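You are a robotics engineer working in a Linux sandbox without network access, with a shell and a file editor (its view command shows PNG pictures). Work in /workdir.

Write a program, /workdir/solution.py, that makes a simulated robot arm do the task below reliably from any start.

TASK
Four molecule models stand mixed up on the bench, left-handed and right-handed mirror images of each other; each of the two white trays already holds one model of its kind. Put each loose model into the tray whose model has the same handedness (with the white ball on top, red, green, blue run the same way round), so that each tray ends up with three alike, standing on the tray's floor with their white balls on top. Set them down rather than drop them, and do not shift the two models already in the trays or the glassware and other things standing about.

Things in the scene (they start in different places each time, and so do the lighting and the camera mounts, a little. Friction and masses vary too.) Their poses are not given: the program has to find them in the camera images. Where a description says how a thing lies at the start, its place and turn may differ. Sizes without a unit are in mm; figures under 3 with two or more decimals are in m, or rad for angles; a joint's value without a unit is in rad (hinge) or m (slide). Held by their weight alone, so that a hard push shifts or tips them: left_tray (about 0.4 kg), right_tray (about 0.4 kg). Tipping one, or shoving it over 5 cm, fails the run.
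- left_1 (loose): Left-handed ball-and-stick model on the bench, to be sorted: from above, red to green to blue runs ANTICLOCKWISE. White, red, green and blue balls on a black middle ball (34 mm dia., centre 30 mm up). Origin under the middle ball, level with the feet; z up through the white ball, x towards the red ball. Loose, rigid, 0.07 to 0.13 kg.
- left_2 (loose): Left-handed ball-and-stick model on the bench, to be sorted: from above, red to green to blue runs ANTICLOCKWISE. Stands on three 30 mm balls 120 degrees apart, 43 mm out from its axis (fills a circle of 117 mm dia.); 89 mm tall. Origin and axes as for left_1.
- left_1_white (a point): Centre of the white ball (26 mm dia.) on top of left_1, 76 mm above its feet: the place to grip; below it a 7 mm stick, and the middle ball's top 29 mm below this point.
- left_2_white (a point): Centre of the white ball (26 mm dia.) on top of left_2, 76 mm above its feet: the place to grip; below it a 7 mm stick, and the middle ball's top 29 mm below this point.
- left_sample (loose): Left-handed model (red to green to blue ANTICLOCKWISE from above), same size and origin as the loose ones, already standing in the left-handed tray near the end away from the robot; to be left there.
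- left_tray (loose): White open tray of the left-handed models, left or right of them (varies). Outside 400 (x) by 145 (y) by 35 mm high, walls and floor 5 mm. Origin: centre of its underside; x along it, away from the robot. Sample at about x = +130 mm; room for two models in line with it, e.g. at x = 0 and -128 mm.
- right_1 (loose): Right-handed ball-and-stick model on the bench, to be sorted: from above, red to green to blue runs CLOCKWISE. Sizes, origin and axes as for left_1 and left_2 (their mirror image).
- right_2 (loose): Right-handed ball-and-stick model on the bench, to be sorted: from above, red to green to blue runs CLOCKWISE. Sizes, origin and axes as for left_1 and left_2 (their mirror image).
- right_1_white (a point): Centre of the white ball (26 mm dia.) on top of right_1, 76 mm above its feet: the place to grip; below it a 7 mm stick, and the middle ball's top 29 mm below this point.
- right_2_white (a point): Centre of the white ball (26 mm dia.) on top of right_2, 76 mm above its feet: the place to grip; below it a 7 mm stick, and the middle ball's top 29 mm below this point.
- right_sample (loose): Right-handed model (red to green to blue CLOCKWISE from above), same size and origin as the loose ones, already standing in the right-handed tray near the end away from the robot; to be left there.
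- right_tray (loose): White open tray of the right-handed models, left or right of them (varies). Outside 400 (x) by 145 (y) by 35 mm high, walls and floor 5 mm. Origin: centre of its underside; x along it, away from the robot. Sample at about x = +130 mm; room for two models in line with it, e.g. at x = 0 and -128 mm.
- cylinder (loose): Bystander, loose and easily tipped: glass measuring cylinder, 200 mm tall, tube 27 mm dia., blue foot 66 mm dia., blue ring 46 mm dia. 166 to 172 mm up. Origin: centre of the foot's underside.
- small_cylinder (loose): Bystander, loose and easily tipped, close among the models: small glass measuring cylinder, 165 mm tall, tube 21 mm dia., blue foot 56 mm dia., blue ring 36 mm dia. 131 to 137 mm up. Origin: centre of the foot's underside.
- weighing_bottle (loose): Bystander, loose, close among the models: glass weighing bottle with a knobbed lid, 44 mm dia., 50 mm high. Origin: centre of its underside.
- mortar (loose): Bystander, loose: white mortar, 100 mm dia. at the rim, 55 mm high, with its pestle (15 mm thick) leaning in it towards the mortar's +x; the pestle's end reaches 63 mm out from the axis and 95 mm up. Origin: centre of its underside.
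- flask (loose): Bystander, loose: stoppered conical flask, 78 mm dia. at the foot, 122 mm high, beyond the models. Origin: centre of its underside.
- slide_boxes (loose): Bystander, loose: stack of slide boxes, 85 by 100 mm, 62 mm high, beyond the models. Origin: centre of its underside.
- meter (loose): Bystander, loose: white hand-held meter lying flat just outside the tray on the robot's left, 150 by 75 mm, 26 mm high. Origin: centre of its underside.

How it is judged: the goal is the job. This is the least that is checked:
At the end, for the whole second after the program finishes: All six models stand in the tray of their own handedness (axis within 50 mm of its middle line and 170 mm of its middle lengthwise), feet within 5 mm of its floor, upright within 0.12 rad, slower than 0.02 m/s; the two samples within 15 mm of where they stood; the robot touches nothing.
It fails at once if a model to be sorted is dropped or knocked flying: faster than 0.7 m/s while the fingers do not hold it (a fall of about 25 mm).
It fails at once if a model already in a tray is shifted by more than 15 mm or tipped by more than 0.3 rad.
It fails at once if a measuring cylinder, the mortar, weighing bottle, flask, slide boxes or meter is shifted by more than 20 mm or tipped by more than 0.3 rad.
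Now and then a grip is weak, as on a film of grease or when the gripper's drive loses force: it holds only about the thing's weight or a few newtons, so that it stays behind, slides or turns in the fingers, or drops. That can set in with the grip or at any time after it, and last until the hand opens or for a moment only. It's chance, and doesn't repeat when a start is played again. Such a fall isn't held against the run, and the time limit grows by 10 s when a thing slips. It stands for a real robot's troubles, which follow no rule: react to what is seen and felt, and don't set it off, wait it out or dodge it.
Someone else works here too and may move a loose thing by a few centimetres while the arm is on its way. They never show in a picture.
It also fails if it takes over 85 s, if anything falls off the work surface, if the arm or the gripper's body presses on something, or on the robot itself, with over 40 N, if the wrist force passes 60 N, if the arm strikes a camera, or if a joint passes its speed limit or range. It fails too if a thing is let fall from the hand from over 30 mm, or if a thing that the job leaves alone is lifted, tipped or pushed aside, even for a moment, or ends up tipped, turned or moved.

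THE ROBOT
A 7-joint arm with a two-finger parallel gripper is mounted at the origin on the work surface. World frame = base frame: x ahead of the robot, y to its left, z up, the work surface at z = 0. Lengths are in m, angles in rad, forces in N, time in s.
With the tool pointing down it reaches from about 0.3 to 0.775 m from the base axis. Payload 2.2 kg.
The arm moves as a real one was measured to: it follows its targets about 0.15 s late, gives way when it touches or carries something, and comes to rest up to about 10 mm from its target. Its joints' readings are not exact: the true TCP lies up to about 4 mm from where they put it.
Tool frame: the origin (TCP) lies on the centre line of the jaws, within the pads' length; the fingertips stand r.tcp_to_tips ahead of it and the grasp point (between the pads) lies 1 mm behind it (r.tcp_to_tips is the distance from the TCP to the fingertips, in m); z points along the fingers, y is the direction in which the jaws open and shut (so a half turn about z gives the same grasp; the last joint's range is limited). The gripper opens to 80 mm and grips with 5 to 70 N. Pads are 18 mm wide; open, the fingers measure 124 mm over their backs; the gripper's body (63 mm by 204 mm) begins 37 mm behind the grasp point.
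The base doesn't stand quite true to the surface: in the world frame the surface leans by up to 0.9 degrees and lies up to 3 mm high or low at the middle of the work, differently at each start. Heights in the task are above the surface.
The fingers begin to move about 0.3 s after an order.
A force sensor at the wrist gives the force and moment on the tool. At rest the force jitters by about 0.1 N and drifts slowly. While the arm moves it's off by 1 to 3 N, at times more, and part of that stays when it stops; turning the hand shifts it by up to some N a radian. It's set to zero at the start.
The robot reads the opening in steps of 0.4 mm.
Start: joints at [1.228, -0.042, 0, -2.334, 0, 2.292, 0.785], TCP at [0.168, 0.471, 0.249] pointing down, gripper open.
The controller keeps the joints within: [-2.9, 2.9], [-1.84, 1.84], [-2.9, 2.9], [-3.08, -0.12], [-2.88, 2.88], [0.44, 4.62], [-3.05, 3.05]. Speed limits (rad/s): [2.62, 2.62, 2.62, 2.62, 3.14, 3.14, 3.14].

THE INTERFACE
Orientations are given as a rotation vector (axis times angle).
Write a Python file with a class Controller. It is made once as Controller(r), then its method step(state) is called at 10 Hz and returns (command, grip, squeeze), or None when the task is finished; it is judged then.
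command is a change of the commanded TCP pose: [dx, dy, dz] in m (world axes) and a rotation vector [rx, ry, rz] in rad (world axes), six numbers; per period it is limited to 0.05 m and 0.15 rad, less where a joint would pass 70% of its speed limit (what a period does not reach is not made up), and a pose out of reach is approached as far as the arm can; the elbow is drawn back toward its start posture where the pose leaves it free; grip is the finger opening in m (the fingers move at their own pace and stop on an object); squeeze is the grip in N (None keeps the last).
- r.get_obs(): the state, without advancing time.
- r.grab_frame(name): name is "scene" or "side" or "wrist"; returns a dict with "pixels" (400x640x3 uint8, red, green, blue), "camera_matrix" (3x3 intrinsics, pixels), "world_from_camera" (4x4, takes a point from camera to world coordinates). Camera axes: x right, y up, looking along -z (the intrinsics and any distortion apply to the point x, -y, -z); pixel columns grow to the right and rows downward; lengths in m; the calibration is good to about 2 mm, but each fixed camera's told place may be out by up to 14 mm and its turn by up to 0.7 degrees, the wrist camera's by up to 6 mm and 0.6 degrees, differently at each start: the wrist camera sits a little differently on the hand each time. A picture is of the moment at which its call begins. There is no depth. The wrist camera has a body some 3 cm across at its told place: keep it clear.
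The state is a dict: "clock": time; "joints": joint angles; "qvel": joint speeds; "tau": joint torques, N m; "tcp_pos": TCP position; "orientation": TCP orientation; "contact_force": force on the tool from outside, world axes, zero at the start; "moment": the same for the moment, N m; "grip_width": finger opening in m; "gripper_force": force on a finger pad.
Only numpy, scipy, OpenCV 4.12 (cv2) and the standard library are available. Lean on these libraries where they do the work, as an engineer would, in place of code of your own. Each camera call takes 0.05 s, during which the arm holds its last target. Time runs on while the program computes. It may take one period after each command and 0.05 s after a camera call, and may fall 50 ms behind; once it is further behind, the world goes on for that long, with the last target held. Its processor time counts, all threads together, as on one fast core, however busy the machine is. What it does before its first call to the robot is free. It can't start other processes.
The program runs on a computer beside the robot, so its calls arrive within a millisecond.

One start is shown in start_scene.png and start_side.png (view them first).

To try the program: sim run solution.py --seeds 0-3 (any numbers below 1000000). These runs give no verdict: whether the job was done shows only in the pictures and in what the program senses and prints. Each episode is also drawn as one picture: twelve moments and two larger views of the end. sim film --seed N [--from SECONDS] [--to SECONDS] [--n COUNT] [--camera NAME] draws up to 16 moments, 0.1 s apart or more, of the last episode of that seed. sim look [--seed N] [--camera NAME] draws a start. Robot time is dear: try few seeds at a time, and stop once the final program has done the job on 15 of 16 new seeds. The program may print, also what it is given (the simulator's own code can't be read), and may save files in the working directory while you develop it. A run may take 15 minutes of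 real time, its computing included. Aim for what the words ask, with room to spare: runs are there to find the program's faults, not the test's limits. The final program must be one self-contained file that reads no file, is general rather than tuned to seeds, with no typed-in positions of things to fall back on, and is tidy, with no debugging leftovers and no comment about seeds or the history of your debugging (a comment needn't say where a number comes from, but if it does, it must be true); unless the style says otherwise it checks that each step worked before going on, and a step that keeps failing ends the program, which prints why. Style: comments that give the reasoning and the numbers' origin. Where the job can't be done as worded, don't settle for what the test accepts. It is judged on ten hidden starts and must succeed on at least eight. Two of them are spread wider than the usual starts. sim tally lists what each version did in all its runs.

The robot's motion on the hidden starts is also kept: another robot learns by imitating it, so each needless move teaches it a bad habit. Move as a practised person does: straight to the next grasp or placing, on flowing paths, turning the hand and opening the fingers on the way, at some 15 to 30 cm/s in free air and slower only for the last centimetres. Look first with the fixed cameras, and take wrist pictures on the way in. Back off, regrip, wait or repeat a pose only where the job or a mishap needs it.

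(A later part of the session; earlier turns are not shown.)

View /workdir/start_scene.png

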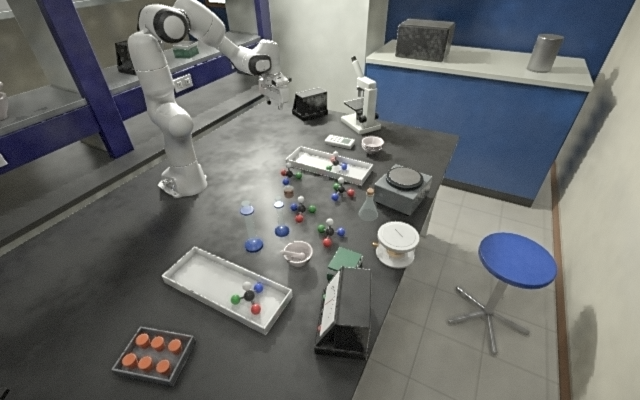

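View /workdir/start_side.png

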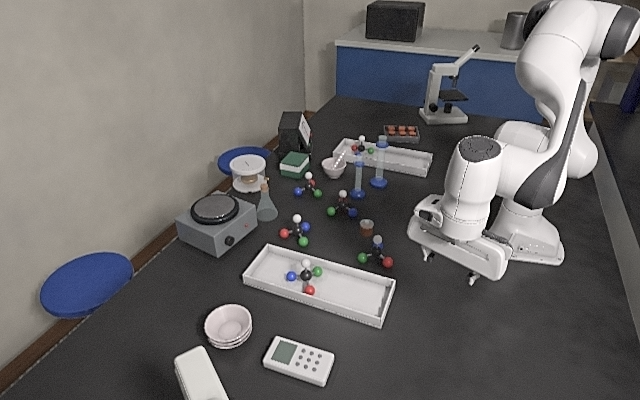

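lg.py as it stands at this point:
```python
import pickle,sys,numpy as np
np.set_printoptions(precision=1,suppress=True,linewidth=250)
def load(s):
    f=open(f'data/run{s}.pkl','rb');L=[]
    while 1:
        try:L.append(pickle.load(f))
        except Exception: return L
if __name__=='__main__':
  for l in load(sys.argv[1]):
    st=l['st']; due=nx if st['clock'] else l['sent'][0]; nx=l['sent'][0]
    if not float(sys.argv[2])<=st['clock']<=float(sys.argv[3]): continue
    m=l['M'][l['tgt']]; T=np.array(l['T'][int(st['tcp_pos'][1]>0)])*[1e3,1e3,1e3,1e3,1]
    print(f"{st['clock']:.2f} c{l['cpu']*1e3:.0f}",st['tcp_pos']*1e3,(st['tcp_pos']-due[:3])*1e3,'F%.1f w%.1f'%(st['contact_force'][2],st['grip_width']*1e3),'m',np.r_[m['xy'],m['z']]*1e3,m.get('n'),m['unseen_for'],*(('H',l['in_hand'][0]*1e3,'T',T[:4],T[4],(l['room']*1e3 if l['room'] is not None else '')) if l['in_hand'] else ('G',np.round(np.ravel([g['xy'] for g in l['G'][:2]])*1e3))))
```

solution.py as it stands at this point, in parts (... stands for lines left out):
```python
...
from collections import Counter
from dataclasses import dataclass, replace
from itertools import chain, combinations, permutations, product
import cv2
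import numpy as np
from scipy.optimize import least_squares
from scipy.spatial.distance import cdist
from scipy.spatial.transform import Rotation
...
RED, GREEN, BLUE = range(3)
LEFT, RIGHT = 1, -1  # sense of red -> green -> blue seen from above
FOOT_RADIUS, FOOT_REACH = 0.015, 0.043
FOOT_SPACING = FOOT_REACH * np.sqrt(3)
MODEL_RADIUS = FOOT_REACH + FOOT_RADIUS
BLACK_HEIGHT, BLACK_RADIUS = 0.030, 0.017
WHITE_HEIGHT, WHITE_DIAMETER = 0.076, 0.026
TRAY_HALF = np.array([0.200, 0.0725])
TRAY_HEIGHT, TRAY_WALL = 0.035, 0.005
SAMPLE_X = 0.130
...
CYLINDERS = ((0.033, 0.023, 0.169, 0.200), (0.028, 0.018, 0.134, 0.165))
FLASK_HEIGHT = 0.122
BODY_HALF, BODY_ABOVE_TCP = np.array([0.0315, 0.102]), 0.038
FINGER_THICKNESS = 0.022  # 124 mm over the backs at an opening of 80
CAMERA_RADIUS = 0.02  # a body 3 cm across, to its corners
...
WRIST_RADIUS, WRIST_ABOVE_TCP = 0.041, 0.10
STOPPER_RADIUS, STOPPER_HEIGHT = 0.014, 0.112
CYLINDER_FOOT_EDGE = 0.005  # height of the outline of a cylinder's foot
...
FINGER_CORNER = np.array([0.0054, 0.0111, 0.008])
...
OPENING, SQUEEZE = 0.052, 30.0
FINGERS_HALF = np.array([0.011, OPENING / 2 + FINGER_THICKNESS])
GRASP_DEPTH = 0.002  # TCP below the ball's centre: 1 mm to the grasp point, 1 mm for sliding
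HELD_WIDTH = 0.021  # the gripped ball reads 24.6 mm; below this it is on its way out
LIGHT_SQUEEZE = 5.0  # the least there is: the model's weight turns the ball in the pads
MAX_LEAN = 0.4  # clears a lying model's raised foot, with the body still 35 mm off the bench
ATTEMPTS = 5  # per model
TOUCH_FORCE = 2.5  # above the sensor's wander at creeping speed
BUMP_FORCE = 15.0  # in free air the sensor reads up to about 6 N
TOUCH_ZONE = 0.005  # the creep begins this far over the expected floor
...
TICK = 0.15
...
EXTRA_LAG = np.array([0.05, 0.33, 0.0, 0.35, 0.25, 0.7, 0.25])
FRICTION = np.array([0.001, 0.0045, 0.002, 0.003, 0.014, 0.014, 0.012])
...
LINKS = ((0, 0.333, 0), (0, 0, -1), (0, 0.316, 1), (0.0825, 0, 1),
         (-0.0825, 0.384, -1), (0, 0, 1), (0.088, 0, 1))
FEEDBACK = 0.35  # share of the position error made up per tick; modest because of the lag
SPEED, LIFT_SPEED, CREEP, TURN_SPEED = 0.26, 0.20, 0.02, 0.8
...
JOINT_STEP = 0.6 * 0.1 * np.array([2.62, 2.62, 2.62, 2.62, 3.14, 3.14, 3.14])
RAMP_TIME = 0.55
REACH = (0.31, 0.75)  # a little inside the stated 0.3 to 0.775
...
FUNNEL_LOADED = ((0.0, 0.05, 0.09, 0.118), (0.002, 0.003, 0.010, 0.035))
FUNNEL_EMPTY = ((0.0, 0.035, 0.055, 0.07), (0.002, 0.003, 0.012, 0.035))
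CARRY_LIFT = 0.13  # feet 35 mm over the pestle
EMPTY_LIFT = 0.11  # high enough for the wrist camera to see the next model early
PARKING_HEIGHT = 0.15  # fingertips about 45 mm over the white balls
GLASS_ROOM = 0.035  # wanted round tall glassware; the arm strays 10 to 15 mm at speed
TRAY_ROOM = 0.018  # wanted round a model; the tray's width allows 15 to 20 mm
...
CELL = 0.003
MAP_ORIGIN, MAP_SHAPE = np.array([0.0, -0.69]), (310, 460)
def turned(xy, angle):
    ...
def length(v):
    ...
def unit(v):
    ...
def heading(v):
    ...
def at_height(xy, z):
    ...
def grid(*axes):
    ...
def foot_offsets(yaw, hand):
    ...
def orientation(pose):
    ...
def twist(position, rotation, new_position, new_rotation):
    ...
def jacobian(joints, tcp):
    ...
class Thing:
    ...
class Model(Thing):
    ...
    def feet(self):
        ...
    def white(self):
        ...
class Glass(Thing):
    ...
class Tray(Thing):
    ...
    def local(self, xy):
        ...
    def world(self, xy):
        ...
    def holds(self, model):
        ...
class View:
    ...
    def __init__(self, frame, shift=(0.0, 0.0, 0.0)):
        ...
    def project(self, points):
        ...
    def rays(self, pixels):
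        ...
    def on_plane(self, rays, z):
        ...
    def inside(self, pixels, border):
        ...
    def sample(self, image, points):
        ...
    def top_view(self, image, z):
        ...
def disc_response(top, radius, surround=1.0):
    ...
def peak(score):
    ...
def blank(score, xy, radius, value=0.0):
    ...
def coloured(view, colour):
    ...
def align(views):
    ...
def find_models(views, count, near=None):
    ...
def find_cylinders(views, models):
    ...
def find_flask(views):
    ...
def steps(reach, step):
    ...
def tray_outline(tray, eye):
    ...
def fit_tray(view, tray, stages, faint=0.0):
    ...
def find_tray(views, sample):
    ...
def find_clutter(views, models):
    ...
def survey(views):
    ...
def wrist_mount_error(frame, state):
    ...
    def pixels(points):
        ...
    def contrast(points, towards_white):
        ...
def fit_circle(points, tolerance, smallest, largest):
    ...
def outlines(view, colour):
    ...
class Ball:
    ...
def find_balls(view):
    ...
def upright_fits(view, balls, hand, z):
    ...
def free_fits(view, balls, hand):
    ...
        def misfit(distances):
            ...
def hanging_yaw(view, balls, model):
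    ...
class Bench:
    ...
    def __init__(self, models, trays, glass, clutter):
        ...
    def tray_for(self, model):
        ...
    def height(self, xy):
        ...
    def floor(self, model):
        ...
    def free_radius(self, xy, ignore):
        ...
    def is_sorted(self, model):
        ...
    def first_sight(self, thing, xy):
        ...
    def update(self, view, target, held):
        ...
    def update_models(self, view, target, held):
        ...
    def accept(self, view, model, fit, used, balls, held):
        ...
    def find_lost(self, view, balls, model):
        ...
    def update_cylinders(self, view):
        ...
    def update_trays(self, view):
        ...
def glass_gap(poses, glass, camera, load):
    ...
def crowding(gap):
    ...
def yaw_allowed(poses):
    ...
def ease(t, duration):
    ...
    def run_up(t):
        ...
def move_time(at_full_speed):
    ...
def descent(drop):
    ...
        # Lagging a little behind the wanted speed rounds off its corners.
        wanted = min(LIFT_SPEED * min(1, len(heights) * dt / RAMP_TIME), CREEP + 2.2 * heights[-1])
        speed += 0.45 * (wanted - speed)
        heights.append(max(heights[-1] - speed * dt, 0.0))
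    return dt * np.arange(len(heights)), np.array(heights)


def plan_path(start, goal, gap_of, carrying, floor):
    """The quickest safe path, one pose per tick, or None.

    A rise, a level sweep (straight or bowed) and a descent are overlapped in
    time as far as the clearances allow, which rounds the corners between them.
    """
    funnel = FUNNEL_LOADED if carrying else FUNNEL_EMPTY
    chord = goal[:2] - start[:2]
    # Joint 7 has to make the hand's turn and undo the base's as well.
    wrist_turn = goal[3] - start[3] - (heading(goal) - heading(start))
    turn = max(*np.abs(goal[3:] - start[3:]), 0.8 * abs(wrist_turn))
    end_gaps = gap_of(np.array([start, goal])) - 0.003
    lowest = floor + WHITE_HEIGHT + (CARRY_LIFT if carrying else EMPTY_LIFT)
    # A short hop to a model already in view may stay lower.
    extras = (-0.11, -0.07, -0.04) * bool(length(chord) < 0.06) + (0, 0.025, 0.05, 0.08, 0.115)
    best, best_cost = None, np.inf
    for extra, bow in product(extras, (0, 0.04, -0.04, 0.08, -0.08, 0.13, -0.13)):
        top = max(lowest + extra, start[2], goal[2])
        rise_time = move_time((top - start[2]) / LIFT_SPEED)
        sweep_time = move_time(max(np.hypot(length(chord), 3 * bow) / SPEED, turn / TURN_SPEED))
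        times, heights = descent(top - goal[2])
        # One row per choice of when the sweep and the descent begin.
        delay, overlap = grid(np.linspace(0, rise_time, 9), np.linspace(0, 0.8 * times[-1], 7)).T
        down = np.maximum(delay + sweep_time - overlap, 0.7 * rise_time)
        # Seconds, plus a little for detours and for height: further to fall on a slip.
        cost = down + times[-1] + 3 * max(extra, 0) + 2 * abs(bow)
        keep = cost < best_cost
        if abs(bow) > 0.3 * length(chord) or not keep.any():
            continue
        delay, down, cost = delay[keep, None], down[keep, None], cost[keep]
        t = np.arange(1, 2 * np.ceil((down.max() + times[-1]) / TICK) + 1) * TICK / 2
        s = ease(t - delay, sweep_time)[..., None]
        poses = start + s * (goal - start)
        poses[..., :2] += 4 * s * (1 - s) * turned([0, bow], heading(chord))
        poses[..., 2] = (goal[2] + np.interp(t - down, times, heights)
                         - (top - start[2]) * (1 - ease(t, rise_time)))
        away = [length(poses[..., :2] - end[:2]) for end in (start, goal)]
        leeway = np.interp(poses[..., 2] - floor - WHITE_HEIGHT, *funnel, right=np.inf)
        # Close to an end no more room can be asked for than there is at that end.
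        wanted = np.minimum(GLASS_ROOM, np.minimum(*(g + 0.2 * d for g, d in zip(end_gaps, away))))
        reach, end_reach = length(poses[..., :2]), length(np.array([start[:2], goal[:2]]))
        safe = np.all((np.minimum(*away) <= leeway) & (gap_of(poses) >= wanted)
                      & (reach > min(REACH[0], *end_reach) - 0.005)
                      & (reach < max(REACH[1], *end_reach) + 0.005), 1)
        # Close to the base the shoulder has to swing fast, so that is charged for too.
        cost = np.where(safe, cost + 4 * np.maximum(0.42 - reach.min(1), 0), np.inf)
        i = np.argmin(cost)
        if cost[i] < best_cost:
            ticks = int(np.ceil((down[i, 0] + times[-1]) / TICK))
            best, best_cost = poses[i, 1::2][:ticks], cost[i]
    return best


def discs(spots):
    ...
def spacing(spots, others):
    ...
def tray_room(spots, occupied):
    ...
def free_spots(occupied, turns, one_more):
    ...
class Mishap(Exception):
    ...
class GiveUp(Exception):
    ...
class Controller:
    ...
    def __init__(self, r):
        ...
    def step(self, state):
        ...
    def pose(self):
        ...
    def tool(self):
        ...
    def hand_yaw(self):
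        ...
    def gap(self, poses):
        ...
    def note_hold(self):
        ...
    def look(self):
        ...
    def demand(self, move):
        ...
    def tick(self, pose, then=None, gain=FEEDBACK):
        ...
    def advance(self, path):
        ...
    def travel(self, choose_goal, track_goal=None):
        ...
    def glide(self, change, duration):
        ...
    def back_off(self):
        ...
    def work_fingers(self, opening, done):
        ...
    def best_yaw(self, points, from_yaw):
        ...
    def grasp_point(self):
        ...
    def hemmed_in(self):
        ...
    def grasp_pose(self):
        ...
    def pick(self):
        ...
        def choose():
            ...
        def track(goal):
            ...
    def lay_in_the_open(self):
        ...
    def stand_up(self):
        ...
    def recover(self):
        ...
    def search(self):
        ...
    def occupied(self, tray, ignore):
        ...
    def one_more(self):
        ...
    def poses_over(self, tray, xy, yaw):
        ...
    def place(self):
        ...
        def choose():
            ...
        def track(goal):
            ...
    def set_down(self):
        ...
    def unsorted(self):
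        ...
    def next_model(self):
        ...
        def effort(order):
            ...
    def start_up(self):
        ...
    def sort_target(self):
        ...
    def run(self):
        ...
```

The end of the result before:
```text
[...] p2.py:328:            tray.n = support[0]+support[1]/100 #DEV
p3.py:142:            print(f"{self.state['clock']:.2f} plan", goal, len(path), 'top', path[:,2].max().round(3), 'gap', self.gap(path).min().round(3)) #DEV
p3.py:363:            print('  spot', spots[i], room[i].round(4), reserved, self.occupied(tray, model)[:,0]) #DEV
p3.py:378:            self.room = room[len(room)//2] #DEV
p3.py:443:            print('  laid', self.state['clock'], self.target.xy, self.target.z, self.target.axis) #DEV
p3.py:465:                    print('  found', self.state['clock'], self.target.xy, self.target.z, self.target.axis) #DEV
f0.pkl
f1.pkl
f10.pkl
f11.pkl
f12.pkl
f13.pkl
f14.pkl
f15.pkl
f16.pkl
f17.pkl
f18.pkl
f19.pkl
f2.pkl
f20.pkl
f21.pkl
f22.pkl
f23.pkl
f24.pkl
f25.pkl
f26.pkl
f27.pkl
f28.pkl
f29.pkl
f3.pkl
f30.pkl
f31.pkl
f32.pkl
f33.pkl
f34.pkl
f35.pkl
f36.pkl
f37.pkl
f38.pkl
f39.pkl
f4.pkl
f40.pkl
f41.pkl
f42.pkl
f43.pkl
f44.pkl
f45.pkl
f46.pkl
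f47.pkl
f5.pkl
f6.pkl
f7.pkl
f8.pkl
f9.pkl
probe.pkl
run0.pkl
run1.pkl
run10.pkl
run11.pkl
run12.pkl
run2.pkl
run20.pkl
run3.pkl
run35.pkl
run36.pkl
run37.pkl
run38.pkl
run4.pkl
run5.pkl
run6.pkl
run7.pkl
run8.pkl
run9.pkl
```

```bash
cd /workdir && cat > sl.py <<'E'
import glob,re,numpy as np
from lg import load
for f in sorted(glob.glob('data/run*.pkl')):
    s=re.findall(r'\d+',f)[0]; L=load(s); k=-99
    for i,l in enumerate(L[:-1]):
        if l['in_hand'] and L[i+1]['st']['grip_width']<0.0240 and i>k+8:
            k=i; print('seed',s)
            for m in L[i-3:i+6]:
                st=m['st']; print('  %.2f z%.1f w%.1f g%.1f F%.1f'%(st['clock'],st['tcp_pos'][2]*1e3,st['grip_width']*1e3,st['gripper_force'],st['contact_force'][2]), m['in_hand'] and m['in_hand'][0]*1e3)
    print(s,sorted(set(round(l['st']['grip_width']*1e3,1) for l in L if l['in_hand'])))
E
python3 sl.py; cat devtail.py ed.py
```

```bash
cd /workdir && cat p2.py; sed -n 1,20p p3.py
```

```bash
cd /workdir && sed -n '/^class Model/,/^class Tray/p' p1.py; grep -n "def plan_path" -A75 solution.py
```

```text
0 [24.6, 25.3]
1 [24.6]
seed 10
  4.94 z232.7 w24.6 g30.0 F1.3 [-5.7  0.9 72.9]
  5.09 z231.2 w24.6 g30.0 F-1.2 [-5.4  1.  72.6]
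  5.24 z214.3 w31.0 g0.0 F1.3 [-5.4  1.  72.6]
  5.39 z185.8 w32.9 g0.0 F-1.1 [-5.4  1.  72.6]
  5.54 z151.2 w18.9 g0.0 F-1.7 None
  5.64 z132.0 w9.1 g0.0 F-1.4 None
  5.79 z123.8 w0.4 g0.0 F-1.2 None
  5.94 z131.4 w6.8 g0.0 F0.3 None
  6.09 z144.6 w21.2 g0.0 F-0.3 None
seed 10
  18.99 z80.6 w24.6 g30.0 F-0.1 [-1.8  0.8 75.3]
  19.14 z80.6 w25.3 g5.2 F-0.4 [-1.8  0.7 75.3]
  19.29 z81.6 w25.3 g3.8 F-0.4 [-0.8  0.7 75.3]
  19.44 z88.0 w24.9 g3.7 F-0.2 [ 4.6  1.3 75.3]
  19.59 z110.9 w3.8 g0.0 F-0.1 None
  19.69 z132.9 w0.4 g0.0 F1.2 None
  19.84 z153.3 w0.4 g0.0 F3.0 None
  19.99 z147.1 w6.8 g0.0 F-0.9 None
  20.14 z145.8 w21.2 g0.0 F-0.5 None
10 [24.6, 24.9, 25.3, 31.0, 32.9]
seed 11
  6.14 z205.2 w24.9 g21.5 F-1.2 [-1.5  2.2 75. ]
  6.29 z209.0 w24.9 g21.5 F-1.8 [-1.6  2.  75.1]
  6.44 z214.0 w31.0 g0.0 F-0.6 [-1.6  2.  75.1]
  6.59 z216.2 w33.3 g0.0 F0.6 [-1.6  2.  75.1]
  6.74 z213.9 w19.3 g0.0 F1.4 None
  6.84 z210.2 w9.1 g0.0 F0.3 None
  6.99 z200.7 w0.4 g0.0 F-0.5 None
  7.14 z198.8 w6.8 g0.0 F0.0 None
  7.29 z208.5 w21.2 g0.0 F-0.5 None
11 [24.6, 24.9, 25.3, 28.7, 31.0, 31.4, 33.3]
seed 12
  5.10 z225.9 w24.6 g30.0 F-0.0 [-1.5  2.3 73.4]
  5.25 z224.8 w24.6 g30.0 F0.4 [-1.5  2.2 73.4]
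  5.40 z207.9 w31.0 g0.0 F0.1 [-1.5  2.2 73.4]
  5.55 z179.2 w32.9 g0.0 F-0.1 [-1.5  2.2 73.4]
  5.70 z145.4 w18.9 g0.0 F-3.4 None
  5.80 z127.2 w9.1 g0.0 F-0.7 None
  5.95 z119.1 w0.4 g0.0 F-0.8 None
  6.10 z126.2 w6.8 g0.0 F1.2 None
  6.25 z137.8 w21.2 g0.0 F-0.8 None
12 [24.6, 25.3, 31.0, 32.9]
2 [24.6]
20 [24.6, 25.3]
3 [24.6, 24.9]
35 [24.6]
36 [24.6]
37 [24.6, 25.3]
38 [24.6]
4 [24.6]
5 [24.6, 24.9, 25.3]
6 [24.6]
seed 7
  6.42 z235.4 w24.6 g30.0 F0.3 [-0.5  1.5 74.6]
  6.57 z224.6 w24.6 g30.0 F0.1 [-0.7  1.3 74.6]
  6.72 z204.6 w31.0 g0.0 F-0.1 [-0.7  1.3 74.6]
  6.87 z177.4 w32.9 g0.0 F0.5 [-0.7  1.3 74.6]
  7.02 z144.8 w18.9 g0.0 F0.2 None
  7.12 z125.2 w9.1 g0.0 F-1.0 None
  7.27 z111.8 w0.4 g0.0 F-0.8 None
  7.42 z113.9 w6.8 g0.0 F0.1 None
  7.57 z113.4 w21.2 g0.0 F0.2 None
7 [24.6, 31.0, 32.9]
seed 8
  7.41 z252.7 w24.6 g30.0 F-3.4 [-1.6  0.6 73.1]
  7.56 z230.4 w24.6 g30.0 F-0.8 [-2.   0.6 73.1]
  7.71 z212.5 w31.0 g0.0 F0.1 [-2.   0.6 73.1]
  7.86 z185.1 w32.9 g0.0 F0.9 [-2.   0.6 73.1]
  8.01 z144.4 w18.9 g0.0 F1.1 None
  8.11 z119.7 w9.1 g0.0 F-0.6 None
  8.26 z103.5 w0.4 g0.0 F-1.7 None
  8.41 z106.7 w6.8 g0.0 F-0.2 None
  8.56 z107.4 w21.2 g0.0 F0.1 None
seed 8
  12.16 z83.9 w31.4 g0.4 F0.8 [ 0.9  1.7 72.2]
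  12.31 z83.8 w29.5 g5.0 F1.1 [ 0.9  1.7 72.2]
  12.46 z84.3 w29.5 g5.0 F-0.6 [ 0.9  1.7 72.2]
  12.61 z93.1 w29.1 g4.9 F-1.5 [ 0.9  1.7 72.2]
  12.76 z121.6 w6.0 g0.0 F-0.1 None
  12.86 z147.0 w0.8 g0.0 F1.1 None
  13.01 z169.5 w0.4 g0.0 F2.0 None
  13.16 z162.9 w6.8 g0.0 F-0.5 None
  13.31 z161.0 w21.2 g0.0 F0.3 None
seed 8
  16.01 z83.3 w29.5 g5.0 F0.1 [ 0.6  1.7 72.7]
  16.16 z83.7 w29.5 g5.0 F-1.6 [ 0.6  1.7 72.7]
  16.31 z91.5 w29.5 g5.0 F-2.8 [ 0.6  1.7 72.7]
  16.46 z118.2 w29.5 g5.0 F-2.8 [ 0.6  1.7 72.7]
  16.61 z158.5 w11.3 g0.0 F1.3 None
  16.71 z184.0 w1.5 g0.0 F1.4 None
  16.86 z202.0 w0.4 g0.0 F1.7 None
  17.01 z194.8 w6.8 g0.0 F-0.2 None
  17.16 z192.7 w21.2 g0.0 F0.8 None
8 [24.6, 25.3, 29.1, 29.5, 31.0, 31.4, 32.9]
seed 9
  3.69 z78.7 w24.6 g30.0 F4.5 [ 3.4  2.8 74.1]
  3.84 z78.9 w24.6 g30.0 F-0.4 [ 3.4  2.8 74.1]
  3.99 z83.8 w31.0 g0.0 F-1.6 [ 1.6  1.8 74.1]
  4.14 z105.3 w32.9 g0.0 F-0.5 [ 1.6  1.8 74.1]
  4.29 z140.3 w18.9 g0.0 F0.1 None
  4.39 z166.6 w9.1 g0.0 F0.9 None
  4.54 z186.5 w0.4 g0.0 F2.0 None
  4.69 z180.4 w6.8 g0.0 F-0.5 None
  4.84 z179.3 w21.2 g0.0 F0.1 None
seed 9
  14.44 z78.1 w24.6 g30.0 F1.2 [ 0.4  0.6 72.6]
  14.59 z78.2 w24.6 g30.0 F-0.6 [ 0.5  0.6 72.6]
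  14.74 z83.9 w31.0 g0.0 F-1.9 [ 3.5  1.5 72.6]
  14.89 z105.4 w32.9 g0.0 F-0.6 [ 3.5  1.5 72.6]
  15.04 z139.8 w18.9 g0.0 F-0.2 None
  15.14 z164.6 w9.1 g0.0 F2.2 None
  15.29 z186.1 w0.4 g0.0 F1.5 None
  15.44 z181.8 w6.8 g0.0 F-1.2 None
  15.59 z180.6 w21.2 g0.0 F0.1 None
seed 9
  17.99 z80.2 w24.6 g30.0 F0.8 [ 1.9  0.6 74.7]
  18.14 z80.1 w25.3 g6.8 F-0.1 [ 1.9  0.6 74.7]
  18.29 z80.1 w25.3 g5.6 F-0.2 [ 2.   1.  74.8]
  18.44 z83.9 w25.3 g5.5 F-1.5 [ 2.7  1.2 76.7]
  18.59 z104.1 w9.1 g0.0 F-0.1 None
  18.69 z126.4 w1.1 g0.0 F0.5 None
  18.84 z151.4 w0.4 g0.0 F2.7 None
  18.99 z148.4 w6.8 g0.0 F-0.5 None
  19.14 z147.3 w21.2 g0.0 F0.0 None
seed 9
  29.57 z143.7 w24.6 g30.0 F-1.5 [ 0.4  0.8 75.2]
  29.72 z178.5 w24.6 g30.0 F0.3 [ 0.6  0.9 75.2]
  29.87 z209.2 w31.0 g0.0 F0.5 [ 0.6  0.9 75.2]
  30.02 z238.4 w32.9 g0.0 F0.5 [ 0.6  0.9 75.2]
  30.17 z266.1 w18.9 g0.0 F0.6 None
  30.27 z283.7 w9.1 g0.0 F1.4 None
  30.42 z293.3 w0.4 g0.0 F0.3 None
  30.57 z288.1 w6.8 g0.0 F-0.8 None
  30.72 z287.2 w21.2 g0.0 F-0.1 None
9 [24.6, 25.3, 31.0, 32.9]

import pickle,time
np.set_printoptions(precision=3,suppress=True,linewidth=200)
_C=Controller
class Controller(_C):
    def __init__(s,r):
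        class Rr:
            def grab_frame(_,n):
                f=r.grab_frame(n); s.F.append((n,dict(f,pixels=cv2.imencode('.jpg',f['pixels'],[1,96,cv2.IMWRITE_JPEG_SAMPLING_FACTOR,cv2.IMWRITE_JPEG_SAMPLING_FACTOR_444])[1]),s.state)); return f
        s.F=[];s.L=[]
        super().__init__(Rr())
    def step(s,st):
        t=time.process_time(); o=super().step(st); t=time.process_time()-t
        if not hasattr(s,'fh'):
            k=int(abs(s.F[1][1]['world_from_camera'][0,3])*1e7)%100000; print('KEY',k,s.mount_error*1e3)
            s.fh=open(f'/workdir/data/r_{k}.pkl','wb')
        b=s.bench
        pickle.dump(dict(F=s.F,st=st,sent=s.sent,cpu=t,o=o,in_hand=s.in_hand,room=getattr(s,'room',None),tgt=b.models.index(s.target) if s.target else -1,
           M=[dict(vars(m)) for m in b.models],G=[dict(vars(g)) for g in b.glass],T=[(*t.xy,t.yaw,t.z,getattr(t,'n',-1)) for t in b.trays]),s.fh); s.fh.flush(); s.F=[]
        if o is None:
            for m in b.models: print('END',m.hand,b.tray_for(m).local(m.xy),round(m.z-b.floor(m),4),m.unseen_for)
        return o
def rep(f,*pairs):
    s=open(f).read()
    for a,b in zip(pairs[::2],pairs[1::2]):
        if isinstance(a,tuple):
            i=s.index(a[0]); j=s.index(a[1],i) if a[1] else len(s); s=s[:i]+b+s[j:]
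        else:
            assert s.count(a)==1,(s.count(a),a); s=s.replace(a,b)
    open(f,'w').write(s)
```

```text

# ------------------------------------------------------------ wrist camera

def wrist_mount_error(frame, state):
    """The shift, in its own axes, that makes the wrist camera see the
    fingertips where they are. It cancels the mount's error at the grasp point."""
    view = View(frame)
    tool = Rotation.from_rotvec(state["orientation"])
    window = 45  # pixels: 6 mm and 0.6 degrees at the fingertips, with room

    def pixels(points):
        return view.project(state["tcp_pos"] + tool.apply(points))

    def contrast(points, towards_white):
        """Brightness step across an edge, for every shift within the window."""
        light, dark = (np.mean([cv2.getRectSubPix(view.brightness, (2 * window + 1,) * 2, tuple(uv))
                                for uv in pixels(points + sign * np.array(towards_white))], 0)
                       for sign in (1, -1))
        return (light - dark).clip(0)

    corners, found = [], []
    for side in (-1, 1):
        corner = (FINGER_CORNER + [0, state["grip_width"] / 2, 0]) * [1, side, 1]
        seam = corner - np.outer(np.linspace(0.001, 0.012, 8), [0, 0, 1])
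        tip = corner + np.outer(np.linspace(0.001, 0.004, 4), [0, side, 0])
        score = contrast(seam, [0, side * 0.001, 0]) * contrast(tip, [0, 0, -0.00075])
        corners.append(state["tcp_pos"] + tool.apply(corner))
        found.append(pixels(corner) + cv2.minMaxLoc(score)[3] - window)
    # 400 pixels per m weighs a 2.5 mm shift like one pixel of misfit.
    fit = least_squares(lambda shift: np.r_[
        (view.project(np.array(corners) - view.R @ shift) - found).ravel(), 400 * shift], np.zeros(3))
    return fit.x if np.abs(fit.fun).max() < 6 else np.zeros(3)


def fit_circle(points, tolerance, smallest, largest):
    """The circle that follows most of a blob's outline, by consensus over triples
    of points. Returns centre, radius and the points on it, or None."""
    n = len(points)
    triples = (grid(np.arange(16) / 16, [0.06, 0.12, 0.22]) @ [[1, 1, 1], [0, 1, 2]] * n).astype(int) % n
    terms, squares = at_height(2 * points, 1.0), (points ** 2).sum(1)
    circles = (np.linalg.pinv(terms[triples]) @ squares[triples][..., None])[..., 0]
    radii = np.sqrt(np.abs(circles[:, 2] + (circles[:, :2] ** 2).sum(1)))
    on = np.abs(cdist(circles[:, :2], points) - radii[:, None]) < tolerance
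    on = on & ((radii > smallest) & (radii < largest))[:, None]
    on = on[np.argmax(on.sum(1))]
    for _ in range(2):
        if on.sum() < 20:
            return None
        centre = np.linalg.lstsq(terms[on], squares[on], rcond=None)[0][:2]
        radius = length(points[on] - centre).mean()
        on = np.abs(length(points - centre) - radius) < tolerance
    # Less than about half a circle does not fix its centre.
    sectors = np.unique(np.floor(heading(points[on] - centre) / np.radians(15)))
    return (centre, radius, on) if len(sectors) >= 12 else None


def outlines(view, colour):
    """Rays to the outline of each blob of a colour."""
    # Colour bleeds about two pixels; the true edge is where it has fallen to half.
    excess = view.excess[colour]
    mask = np.uint8((view.colour[colour] > 0.12) & (excess > 0.5 * cv2.dilate(excess, np.ones((7, 7)))))
    for contour in cv2.findContours(mask, cv2.RETR_EXTERNAL, cv2.CHAIN_APPROX_NONE)[0]:
        pixels = contour[:, 0].astype(float)
        if len(pixels) < 40:
            continue
        # A contour runs through the last pixels inside, half a pixel within the edge.
        tangent = np.roll(pixels, -2, 0) - np.roll(pixels, 2, 0)
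        edge = pixels + turned([0.5, 0], heading(tangent) + np.pi / 2)
        edge = edge[view.inside(pixels, 2)]
        if len(edge) >= 30:
            yield view.rays(edge)


@dataclass(eq=False)
class Ball:
    colour: int
    ray: np.ndarray
    distance: float  # from its apparent size, so only good to a few per cent


def find_balls(view):
    """Coloured balls, including half-hidden ones and blue ones merged with a cylinder."""
    balls = []
    for colour in (RED, GREEN, BLUE):
        for rays in outlines(view, colour):
            while len(rays) >= 30:
                # A sphere's outline is a circle on the plane square to the line of sight.
                ahead = unit(rays.mean(0))
                across = unit(np.cross(ahead, view.R[:, 1]))
                basis = np.array([across, np.cross(ahead, across), ahead])
                local = rays @ basis.T
                circle = fit_circle(local[:, :2] / local[:, 2:], 1.1 / view.K[0, 0],
                                    FOOT_RADIUS / 0.7, FOOT_RADIUS / 0.1)
                if circle is None:
                    break
                centre, _, on = circle
                ray = unit(np.r_[centre, 1] @ basis)
                balls.append(Ball(colour, ray, FOOT_RADIUS / length(np.cross(rays[on], ray)).mean()))
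                rays = rays[~on]
    return balls


def upright_fits(view, balls, hand, z):
    """Every way in which two or three balls can be the feet of an upright model
    standing near height z, as (model, balls used). Three also give the height."""
    level = z + FOOT_RADIUS
    balls = [b for b in balls if abs(b.distance * b.ray[2] / (level - view.eye[2]) - 1) < 0.15]
    for group in chain(combinations(balls, 3), combinations(balls, 2)):
        colours = [b.colour for b in group]
        if len(set(colours)) < len(group):
            continue
        # As complex numbers: hits = centre + factor * pattern.
        hits = view.on_plane(np.array([b.ray for b in group]), level) @ [1, 1j]
        pattern = foot_offsets(0.0, hand)[colours] @ [1, 1j]
        spread = pattern - pattern.mean()
        factor = np.vdot(spread, hits) / np.vdot(spread, spread)
        centre = hits.mean() - factor * pattern.mean()
        if abs(abs(factor) - 1) < 0.07 and np.abs(centre + factor * pattern - hits).max() < 0.002:
            rise = (view.eye[2] - level) * (1 - 1 / abs(factor))
            yield Model(np.array([centre.real, centre.imag]), np.angle(factor), z + rise,
                        hand=hand), group


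def free_fits(view, balls, hand):
    """Every way in which a red, a green and a blue ball make one model in any
    attitude, as (misfit, model). Its place is then that of its middle ball."""
    for group in product(*([b for b in balls if b.colour == k] for k in (RED, GREEN, BLUE))):
        rays, guess = np.array([b.ray for b in group]), np.array([b.distance for b in group])

        def misfit(distances):
            """In units of the likely error: 0.5 mm in spacing, 4 % in apparent size."""
            points = rays * distances[:, None]
            return np.r_[(length(points - np.roll(points, 1, 0)) - FOOT_SPACING) / 0.0005,
                         (distances / guess - 1) / 0.04]

        if np.abs(misfit(guess)).max() > 60:
            continue
        fit = least_squares(misfit, guess)
        feet = view.eye + rays * fit.x[:, None]
        axis = hand * unit(np.cross(feet[GREEN] - feet[RED], feet[BLUE] - feet[RED]))
        middle = feet.mean(0) + (BLACK_HEIGHT - FOOT_RADIUS) * axis
        if fit.cost < 5:
            yield fit.cost, Model(middle[:2], heading(feet[RED] - middle), middle[2] - BLACK_HEIGHT,
                                  hand=hand, axis=axis, raised_foot=feet[feet[:, 2].argmax()])


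def hanging_yaw(view, balls, model):
    """Yaw of a model that hangs roughly upright from the hand, or None."""
    for ball in balls:
        foot = view.eye + ball.ray * ball.distance - np.r_[model.xy, model.z + FOOT_RADIUS]
        if abs(foot[2]) < 0.025 and abs(length(foot[:2]) - FOOT_REACH) < 0.025:
            return heading(foot) - model.hand * 2 * np.pi / 3 * ball.colour
    return None


class Bench:
    """The map: first as surveyed, then kept up to date from wrist pictures."""

    def __init__(self, models, trays, glass, clutter):
        self.models, self.trays, self.glass = models, trays, glass
        self.openness = CELL * cv2.distanceTransform(1 - clutter, cv2.DIST_L2, 5)
        self.surveyed = {thing: thing.xy for thing in models + trays + glass}
        self.survey_errors = []
        self.heights = {}  # model -> (weight, place, bench height) at its closest sighting

    def tray_for(self, model):
        return min(self.trays, key=lambda tray: tray.sample.hand != model.hand)

    def height(self, xy):
        """Height of the bench: a plane through the sighted models, held
        towards level by the stated 3 mm and 0.9 degrees."""
        middle = np.mean([tray.xy for tray in self.trays], 0)
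        rows = [[1 / 0.004, 0, 0, 0], [0, 1 / 0.01, 0, 0], [0, 0, 1 / 0.01, 0]]
        rows += [weight * np.r_[1, site - middle, z] for weight, site, z in self.heights.values()]
        rows = np.array(rows)
        return np.linalg.lstsq(rows[:, :3], rows[:, 3], rcond=None)[0] @ np.r_[1, xy - middle]

    def floor(self, model):
        """Height of what a model would stand on at its place."""
        return self.height(model.xy) + TRAY_WALL * any(t.holds(model) for t in self.trays)

    def free_radius(self, xy, ignore):
        """How far the bench is bare round each point, one model aside."""
        cells = np.round((xy - MAP_ORIGIN) / CELL).astype(int).clip(0, np.array(MAP_SHAPE) - 1)
        gaps = [self.openness[cells[:, 0], cells[:, 1]]]
        gaps += [length(xy - model.xy) - MODEL_RADIUS for model in self.models if model is not ignore]
        gaps += [length((np.abs(tray.local(xy)) - TRAY_HALF).clip(0)) for tray in self.trays]
        return np.min(gaps, 0)

    def is_sorted(self, model):
        feet = self.tray_for(model).local(model.feet()[:, :2])
        return (not model.lost and not model.in_the_way
                and np.all(np.abs(feet) < TRAY_HALF - TRAY_WALL - FOOT_RADIUS + 0.006)
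                and abs(model.z - self.floor(model)) < 0.012)

    def first_sight(self, thing, xy):
        """Things not yet seen close up share the survey's error in those that were."""
        if not thing.seen:
            thing.seen = True
            self.survey_errors.append(xy - self.surveyed[thing])
            for other, surveyed in self.surveyed.items():
                tray = next((t for t in self.trays if other in (t, t.sample)), None)
                if other.seen:
                    continue
                other.xy = surveyed + np.median(self.survey_errors, 0)
                # A tray and its sample were surveyed together.
                for partner in (tray, tray.sample) if tray else ():
                    if partner.seen:
                        now = xy if partner is thing else partner.xy
                        other.xy = surveyed + now - self.surveyed[partner]

    def update(self, view, target, held):
        """Take in a wrist picture. Returns the balls that belong to no known model."""
        spare = self.update_models(view, target, held)
        self.update_cylinders(view)
        self.update_trays(view)
        return spare

    def update_models(self, view, target, held):
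        balls = find_balls(view)
        missing = []
        for model in self.models:
            if model.lost:
                continue
            model.unseen_for += 1
            gate = 0.012 if model.seen else 0.030
            fits = [(fit, used) for fit, used in upright_fits(view, balls, model.hand, model.z)
                    if length(fit.feet()[:, :2] - model.feet()[:, :2]).max() < gate]
            if fits:
                balls = self.accept(view, model, *fits[0], balls, model is held)
            else:
                missing.append(model)
        # A single ball showing where one model's foot should be is no other model's.
        owner = {b: model for model in missing for b in balls
                 if length(np.cross(model.feet()[b.colour] - view.eye, b.ray)) < 0.012}
        for model in missing:
            # Moved by someone, turned in the fingers or misread by the survey. Two
            # balls will do for the target, since from close by the third is often hidden.
            own = [b for b in balls if owner.get(b, model) is model]
            hands = (model.hand,) if model.hand_checked else (LEFT, RIGHT)
            enough = 2 if model is target and model.hand_checked else 3
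            gate = 0.02 if model is held else 0.08
            fits = [(fit, used) for hand in hands
                    for fit, used in upright_fits(view, own, hand, model.z)
                    if len(used) >= enough and length(fit.xy - model.xy) < gate]
            if fits:
                balls = self.accept(view, model, *fits[0], balls, model is held)
        return [b for b in balls if b not in owner]

    def accept(self, view, model, fit, used, balls, held):
        """Move a model to where it was seen. Returns the remaining balls."""
        self.first_sight(model, fit.xy)
        drop = view.eye[2] - model.z - FOOT_RADIUS
        rise = 0.0
        if len(used) == 3:
            model.hand, model.hand_checked = fit.hand, True
            # The error of a height from apparent size grows with the square of the range.
            weight = 1 / (0.03 * (drop ** 2 + length(fit.xy - view.eye[:2]) ** 2))
            rise = (fit.z - model.z) * min(0.6, 0.001 * weight)
            if not held and weight > self.heights.get(model, [0])[0]:
                in_tray = any(tray.holds(fit) for tray in self.trays)
                self.heights[model] = weight, fit.xy, model.z + rise - TRAY_WALL * in_tray
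        model.xy = fit.xy + (view.eye[:2] - fit.xy) * rise / drop
        model.yaw, model.z, model.unseen_for = fit.yaw, model.z + rise, 0
        model.n = len(used) #DEV
        return [b for b in balls if b not in used]

    def find_lost(self, view, balls, model):
        """Look for a lost model among unclaimed balls. Two are not enough here:
        a model on its side also has two coloured balls on the bench."""
        hands = (model.hand,) if model.hand_checked else (LEFT, RIGHT)
        fits = [fit for hand in hands
                for fit, used in upright_fits(view, balls, hand, self.height(model.xy))
                if len(used) == 3 and abs(fit.z - self.floor(fit)) < 0.010]
        fits += [fit for _, fit in sorted(free_fits(view, balls, model.hand), key=lambda f: f[0])]
        if fits:
            fit = fits[0]
            model.xy, model.yaw, model.z, model.hand = fit.xy, fit.yaw, fit.z, fit.hand
            model.lost = fit.axis is not None and fit.axis[2] < np.cos(0.15)  # less is noise
            model.axis = fit.axis if model.lost else None
            model.raised_foot, model.unseen_for = fit.raised_foot, 0
        return bool(fits)

    def update_cylinders(self, view):
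        blobs = list(outlines(view, BLUE))
        cylinders = [glass for glass in self.glass if glass.foot_radius]
        # Being nearer the camera, a ring or a lifted blue ball can look as big as a foot.
        decoys = np.array([np.r_[glass.xy, glass.ring_height] for glass in cylinders]
                          + [model.feet()[BLUE] for model in self.models if model.z > 0.03])
        for glass in cylinders:
            level, radius = self.height(glass.xy) + CYLINDER_FOOT_EDGE, glass.foot_radius
            places = []
            for rays in blobs:
                points = view.on_plane(rays, level) - glass.xy
                points = points[length(points) < radius + 0.06]
                circle = len(points) >= 60 and fit_circle(points, 0.001, radius - 0.003, radius + 0.003)
                if circle and abs(circle[1] - radius) < 0.0025:
                    places.append(glass.xy + circle[0])
            places = [xy for xy in places
                      if length(xy - view.on_plane(decoys - view.eye, level)).min() > 0.025]
            if not places:
                continue
            xy = min(places, key=lambda place: length(place - glass.xy))
            if length(xy - glass.xy) < (0.010 if glass.seen else 0.020):
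                # A slanting view is some 5 mm off.
                believed = length(xy - view.eye[:2]) < 0.7 * view.eye[2]
            else:
                # A real move shows at the same place from two viewpoints.
                believed = (glass.rumour and length(xy - glass.rumour[0]) < 0.005
                            and length(view.eye - glass.rumour[1]) > 0.02)
                glass.rumour = xy, view.eye
            if believed:
                self.first_sight(glass, xy)
                glass.xy = xy

    def update_trays(self, view):
        for tray in self.trays:
            # From low down too little of the outline is in the picture.
            if view.eye[2] < 0.21 or np.any(np.abs(tray.local(view.eye[:2])) > TRAY_HALF + 0.2):
                continue
            tray.z = self.height(tray.xy)
            stages = [(0.003, 0, 0.05, 0.06), (0.002, 0.04, 0.002, 0), (0.001, 0.002, 0.003, 0.02)]
            # From above, rim against bench is far stronger than any shadow in the tray.
            fit, support = fit_tray(view, tray, stages, faint=0.2)
            if min(support) >= 4 and sum(support) >= 16:
                self.first_sight(tray, fit.xy)
                tray.xy, tray.yaw = fit.xy, fit.yaw
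            tray.n = support[0]+support[1]/100 #DEV


# ---------------------------------------------------------------- planning

def glass_gap(poses, glass, camera, load):
    """Least distance from the hand and its load to any tall glassware, per pose.
    The load is a list of discs (centre, radius), placed as for a yaw of zero."""
    gap = np.full(poses.shape[:-1], np.inf)
    lens = camera[:2] * [1, -1]  # the tool points down, which mirrors y
    for post in glass:
        p = turned(post.xy - poses[..., :2], -poses[..., 3])
        bracket = lens * np.clip(p @ lens / (lens @ lens), 0, 1)[..., None]
        # Each part: distance from the post's axis, height of its underside over the TCP.
        parts = [(length((np.abs(p) - BODY_HALF).clip(0)), BODY_ABOVE_TCP),
                 (length(p - bracket) - CAMERA_RADIUS, -camera[2] - CAMERA_RADIUS),
                 (length(p) - WRIST_RADIUS, WRIST_ABOVE_TCP),
                 (length((np.abs(p) - FINGERS_HALF).clip(0)), -FINGER_CORNER[2])]
        parts += [(length(p - centre) - radius, -WHITE_HEIGHT) for centre, radius in load]
        over = poses[..., 2] - post.height
        for distance, underside in parts:
            gap = np.minimum(gap, np.maximum(distance - post.radius, over + underside))
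    return gap


def crowding(gap):
    """Cost, in m, of having less room round the glassware than is wanted."""
    return 2 * np.maximum(GLASS_ROOM - gap, 0) ** 2 / GLASS_ROOM


def yaw_allowed(poses):
    """Joint 7 stands at about 0.785 + bearing - yaw; keep it 0.35 inside its range."""
    return np.abs(0.785 + heading(poses[..., :2]) - poses[..., 3]) < 2.7


def ease(t, duration):
    """Progress from 0 to 1 at an even pace, with a half-cosine speed ramp at each end."""
    ramp = min(RAMP_TIME, duration / 2)

    def run_up(t):
        u = np.clip(t, 0, ramp)
        return (u - ramp / np.pi * np.sin(np.pi * u / ramp)) / 2 + np.maximum(t - ramp, 0)
    return (run_up(t) - run_up(t - duration + ramp)) / (duration - ramp)


def move_time(at_full_speed):
    """Duration of an eased move that would take the given time without ramps."""
    if at_full_speed > RAMP_TIME:
        return at_full_speed + RAMP_TIME
    return max(2 * np.sqrt(at_full_speed * RAMP_TIME), TICK)


def descent(drop):
    """Times and heights above the goal for a descent that slows to a creep."""
    heights, speed, dt = [max(drop, 0.0)], 0.0, TICK / 3
    while heights[-1] > 0:
        # Lagging a little behind the wanted speed rounds off its corners.
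        wanted = min(LIFT_SPEED * min(1, len(heights) * dt / RAMP_TIME), CREEP + 2.2 * heights[-1])
        speed += 0.45 * (wanted - speed)
        heights.append(max(heights[-1] - speed * dt, 0.0))
    return dt * np.arange(len(heights)), np.array(heights)


def plan_path(start, goal, gap_of, carrying, floor):
    """The quickest safe path, one pose per tick, or None.

    A rise, a level sweep (straight or bowed) and a descent are overlapped in
    time as far as the clearances allow, which rounds the corners between them.
    """
    funnel = FUNNEL_LOADED if carrying else FUNNEL_EMPTY
    chord = goal[:2] - start[:2]
    # Joint 7 has to make the hand's turn and undo the base's as well.
    wrist_turn = goal[3] - start[3] - (heading(goal) - heading(start))
    turn = max(*np.abs(goal[3:] - start[3:]), 0.8 * abs(wrist_turn))
    end_gaps = gap_of(np.array([start, goal])) - 0.003
    lowest = floor + WHITE_HEIGHT + (CARRY_LIFT if carrying else EMPTY_LIFT)
    # A short hop to a model already in view may stay lower.
    extras = (-0.11, -0.07, -0.04) * bool(length(chord) < 0.06) + (0, 0.025, 0.05, 0.08, 0.115)
    best, best_cost = None, np.inf
    for extra, bow in product(extras, (0, 0.04, -0.04, 0.08, -0.08, 0.13, -0.13)):
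        top = max(lowest + extra, start[2], goal[2])
        rise_time = move_time((top - start[2]) / LIFT_SPEED)
        sweep_time = move_time(max(np.hypot(length(chord), 3 * bow) / SPEED, turn / TURN_SPEED))
        times, heights = descent(top - goal[2])
        # One row per choice of when the sweep and the descent begin.
        delay, overlap = grid(np.linspace(0, rise_time, 9), np.linspace(0, 0.8 * times[-1], 7)).T
        down = np.maximum(delay + sweep_time - overlap, 0.7 * rise_time)
        # Seconds, plus a little for detours and for height: further to fall on a slip.
        cost = down + times[-1] + 3 * max(extra, 0) + 2 * abs(bow)
        keep = cost < best_cost
        if abs(bow) > 0.3 * length(chord) or not keep.any():
            continue
        delay, down, cost = delay[keep, None], down[keep, None], cost[keep]
        t = np.arange(1, 2 * np.ceil((down.max() + times[-1]) / TICK) + 1) * TICK / 2
        s = ease(t - delay, sweep_time)[..., None]
        poses = start + s * (goal - start)
        poses[..., :2] += 4 * s * (1 - s) * turned([0, bow], heading(chord))
        poses[..., 2] = (goal[2] + np.interp(t - down, times, heights)
                         - (top - start[2]) * (1 - ease(t, rise_time)))
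        away = [length(poses[..., :2] - end[:2]) for end in (start, goal)]
        leeway = np.interp(poses[..., 2] - floor - WHITE_HEIGHT, *funnel, right=np.inf)
        # Close to an end no more room can be asked for than there is at that end.
        wanted = np.minimum(GLASS_ROOM, np.minimum(*(g + 0.2 * d for g, d in zip(end_gaps, away))))
        reach, end_reach = length(poses[..., :2]), length(np.array([start[:2], goal[:2]]))
        safe = np.all((np.minimum(*away) <= leeway) & (gap_of(poses) >= wanted)
                      & (reach > min(REACH[0], *end_reach) - 0.005)
                      & (reach < max(REACH[1], *end_reach) + 0.005), 1)
        # Close to the base the shoulder has to swing fast, so that is charged for too.
        cost = np.where(safe, cost + 4 * np.maximum(0.42 - reach.min(1), 0), np.inf)
        i = np.argmin(cost)
        if cost[i] < best_cost:
            ticks = int(np.ceil((down[i, 0] + times[-1]) / TICK))
            best, best_cost = poses[i, 1::2][:ticks], cost[i]
    return best


def discs(spots):
    """Plan view of models at spots (x, y, yaw): three feet and the middle ball."""
    offsets = np.vstack([foot_offsets(0.0, LEFT), [0, 0]])
    return spots[:, None, :2] + turned(offsets, spots[:, 2:])


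def spacing(spots, others):
    """Gap between models at each spot (rows) and at each other spot (columns)."""
    a, b = discs(spots), discs(others)
    # Axes 62 mm apart just let an open finger pass the neighbour's white ball.
    gap = cdist(a[:, 3], b[:, 3]) - 0.062
    radii = [FOOT_RADIUS] * 3 + [BLACK_RADIUS]
    for i, j in product(range(4), repeat=2):
        np.minimum(gap, cdist(a[:, i], b[:, j]) - (radii[i] + radii[j]), out=gap)
    return gap


def tray_room(spots, occupied):
    """Gaps (ends, sides, other models) round a model at each spot of a tray."""
    walls = TRAY_HALF - TRAY_WALL - FOOT_RADIUS - np.abs(discs(spots)).max(1)
    return np.column_stack([walls, spacing(spots, occupied).min(1)])


def free_spots(occupied, turns, one_more):
    """Spots in a tray and the room at each. If one more model is to come, also
    the best spot left for it, and the room is then the lesser of the two."""
    spots = grid(steps(0.15, 0.005), steps(0.015, 0.005), turns)
    room = tray_room(spots, occupied).min(1)
    spots, room = spots[room > 0.002], room[room > 0.002]
    if not one_more or not len(spots):
        return spots, room, None
    # The other model is least in the way at either end of the free stretch.
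    ends = set()
    for turn, least in product(turns, (0.006, 0.010, 0.014, 0.018)):
        fitting = np.flatnonzero((spots[:, 2] == turn) & (room >= min(least, room.max())))
        ends.update(fitting[:1], fitting[-1:])
    ends = sorted(ends)
    left = np.minimum(spacing(spots, spots[ends]), room[ends])
    return spots, np.minimum(room, left.max(1)), spots[ends][left.argmax(1)]


# ----------------------------------------------------------------- control

class Mishap(Exception):
    """A step did not work; the model has to be found and taken again."""


class GiveUp(Exception):
    """The job cannot be finished."""


class Controller:
    """The job is written as generators that yield one command per tick."""

    def __init__(self, r):
        self.robot = r
        self.state = None
        self.bench = None
        self.camera = None  # the wrist camera's place in the tool frame
        self.mount_error = np.zeros(3)
```

```text
class Model(Thing):
    hand: int = LEFT
    hand_checked: bool = False  # all three feet were seen in one wrist picture
    unseen_for: int = 0  # wrist pictures since it was last seen
    lost: bool = False  # after a mishap, until it is known to stand upright
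    in_the_way: bool = False  # it fell into its tray, leaving no room for the next
    axis: np.ndarray = None  # towards the white ball, if it was found leaning or lying
    raised_foot: np.ndarray = None  # and then the centre of its highest coloured ball

    def feet(self):
        return at_height(self.xy + foot_offsets(self.yaw, self.hand), self.z + FOOT_RADIUS)

    def white(self):
        axis = [0, 0, 1] if self.axis is None else self.axis
        return np.r_[self.xy, self.z + BLACK_HEIGHT] + (WHITE_HEIGHT - BLACK_HEIGHT) * np.array(axis)


@dataclass(eq=False)
class Glass(Thing):
    """Glassware tall enough to meet the gripper's body, taken as a post."""
    radius: float = 0.0
    height: float = 0.0
    foot_radius: float = 0.0  # of the blue foot; the flask has none
    ring_height: float = 0.0
    rumour: tuple = None  # an unconfirmed new place, and where the camera was


@dataclass(eq=False)
class Tray(Thing):
836:def plan_path(start, goal, gap_of, carrying, floor):
837-    """The quickest safe path, one pose per tick, or None.
838-
839-    A rise, a level sweep (straight or bowed) and a descent are overlapped in
840-    time as far as the clearances allow, which rounds the corners between them.
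841-    """
842-    funnel = FUNNEL_LOADED if carrying else FUNNEL_EMPTY
843-    chord = goal[:2] - start[:2]
844-    # Joint 7 has to make the hand's turn and undo the base's as well.
845-    wrist_turn = goal[3] - start[3] - (heading(goal) - heading(start))
846-    turn = max(*np.abs(goal[3:] - start[3:]), 0.8 * abs(wrist_turn))
847-    end_gaps = gap_of(np.array([start, goal])) - 0.003
848-    lowest = floor + WHITE_HEIGHT + (CARRY_LIFT if carrying else EMPTY_LIFT)
849-    # A short hop to a model already in view may stay lower.
850-    extras = (-0.11, -0.07, -0.04) * bool(length(chord) < 0.06) + (0, 0.025, 0.05, 0.08, 0.115)
851-    best, best_cost = None, np.inf
852-    for extra, bow in product(extras, (0, 0.04, -0.04, 0.08, -0.08, 0.13, -0.13)):
853-        top = max(lowest + extra, start[2], goal[2])
854-        rise_time = move_time((top - start[2]) / LIFT_SPEED)
855-        sweep_time = move_time(max(np.hypot(length(chord), 3 * bow) / SPEED, turn / TURN_SPEED))
856-        times, heights = descent(top - goal[2])
857-        # One row per choice of when the sweep and the descent begin.
858-        delay, overlap = grid(np.linspace(0, rise_time, 9), np.linspace(0, 0.8 * times[-1], 7)).T
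859-        down = np.maximum(delay + sweep_time - overlap, 0.7 * rise_time)
860-        # Seconds, plus a little for detours and for height: further to fall on a slip.
861-        cost = down + times[-1] + 3 * max(extra, 0) + 2 * abs(bow)
862-        keep = cost < best_cost
863-        if abs(bow) > 0.3 * length(chord) or not keep.any():
864-            continue
865-        delay, down, cost = delay[keep, None], down[keep, None], cost[keep]
866-        t = np.arange(1, 2 * np.ceil((down.max() + times[-1]) / TICK) + 1) * TICK / 2
867-        s = ease(t - delay, sweep_time)[..., None]
868-        poses = start + s * (goal - start)
869-        poses[..., :2] += 4 * s * (1 - s) * turned([0, bow], heading(chord))
870-        poses[..., 2] = (goal[2] + np.interp(t - down, times, heights)
871-                         - (top - start[2]) * (1 - ease(t, rise_time)))
872-        away = [length(poses[..., :2] - end[:2]) for end in (start, goal)]
873-        leeway = np.interp(poses[..., 2] - floor - WHITE_HEIGHT, *funnel, right=np.inf)
874-        # Close to an end no more room can be asked for than there is at that end.
875-        wanted = np.minimum(GLASS_ROOM, np.minimum(*(g + 0.2 * d for g, d in zip(end_gaps, away))))
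876-        reach, end_reach = length(poses[..., :2]), length(np.array([start[:2], goal[:2]]))
877-        safe = np.all((np.minimum(*away) <= leeway) & (gap_of(poses) >= wanted)
878-                      & (reach > min(REACH[0], *end_reach) - 0.005)
879-                      & (reach < max(REACH[1], *end_reach) + 0.005), 1)
880-        # Close to the base the shoulder has to swing fast, so that is charged for too.
881-        cost = np.where(safe, cost + 4 * np.maximum(0.42 - reach.min(1), 0), np.inf)
882-        i = np.argmin(cost)
883-        if cost[i] < best_cost:
884-            ticks = int(np.ceil((down[i, 0] + times[-1]) / TICK))
885-            best, best_cost = poses[i, 1::2][:ticks], cost[i]
886-    return best
887-
888-
889-def discs(spots):
890-    """Plan view of models at spots (x, y, yaw): three feet and the middle ball."""
891-    offsets = np.vstack([foot_offsets(0.0, LEFT), [0, 0]])
892-    return spots[:, None, :2] + turned(offsets, spots[:, 2:])
893-
894-
895-def spacing(spots, others):
896-    """Gap between models at each spot (rows) and at each other spot (columns)."""
897-    a, b = discs(spots), discs(others)
898-    # Axes 62 mm apart just let an open finger pass the neighbour's white ball.
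899-    gap = cdist(a[:, 3], b[:, 3]) - 0.062
900-    radii = [FOOT_RADIUS] * 3 + [BLACK_RADIUS]
901-    for i, j in product(range(4), repeat=2):
902-        np.minimum(gap, cdist(a[:, i], b[:, j]) - (radii[i] + radii[j]), out=gap)
903-    return gap
904-
905-
906-def tray_room(spots, occupied):
907-    """Gaps (ends, sides, other models) round a model at each spot of a tray."""
908-    walls = TRAY_HALF - TRAY_WALL - FOOT_RADIUS - np.abs(discs(spots)).max(1)
909-    return np.column_stack([walls, spacing(spots, occupied).min(1)])
910-
911-
```

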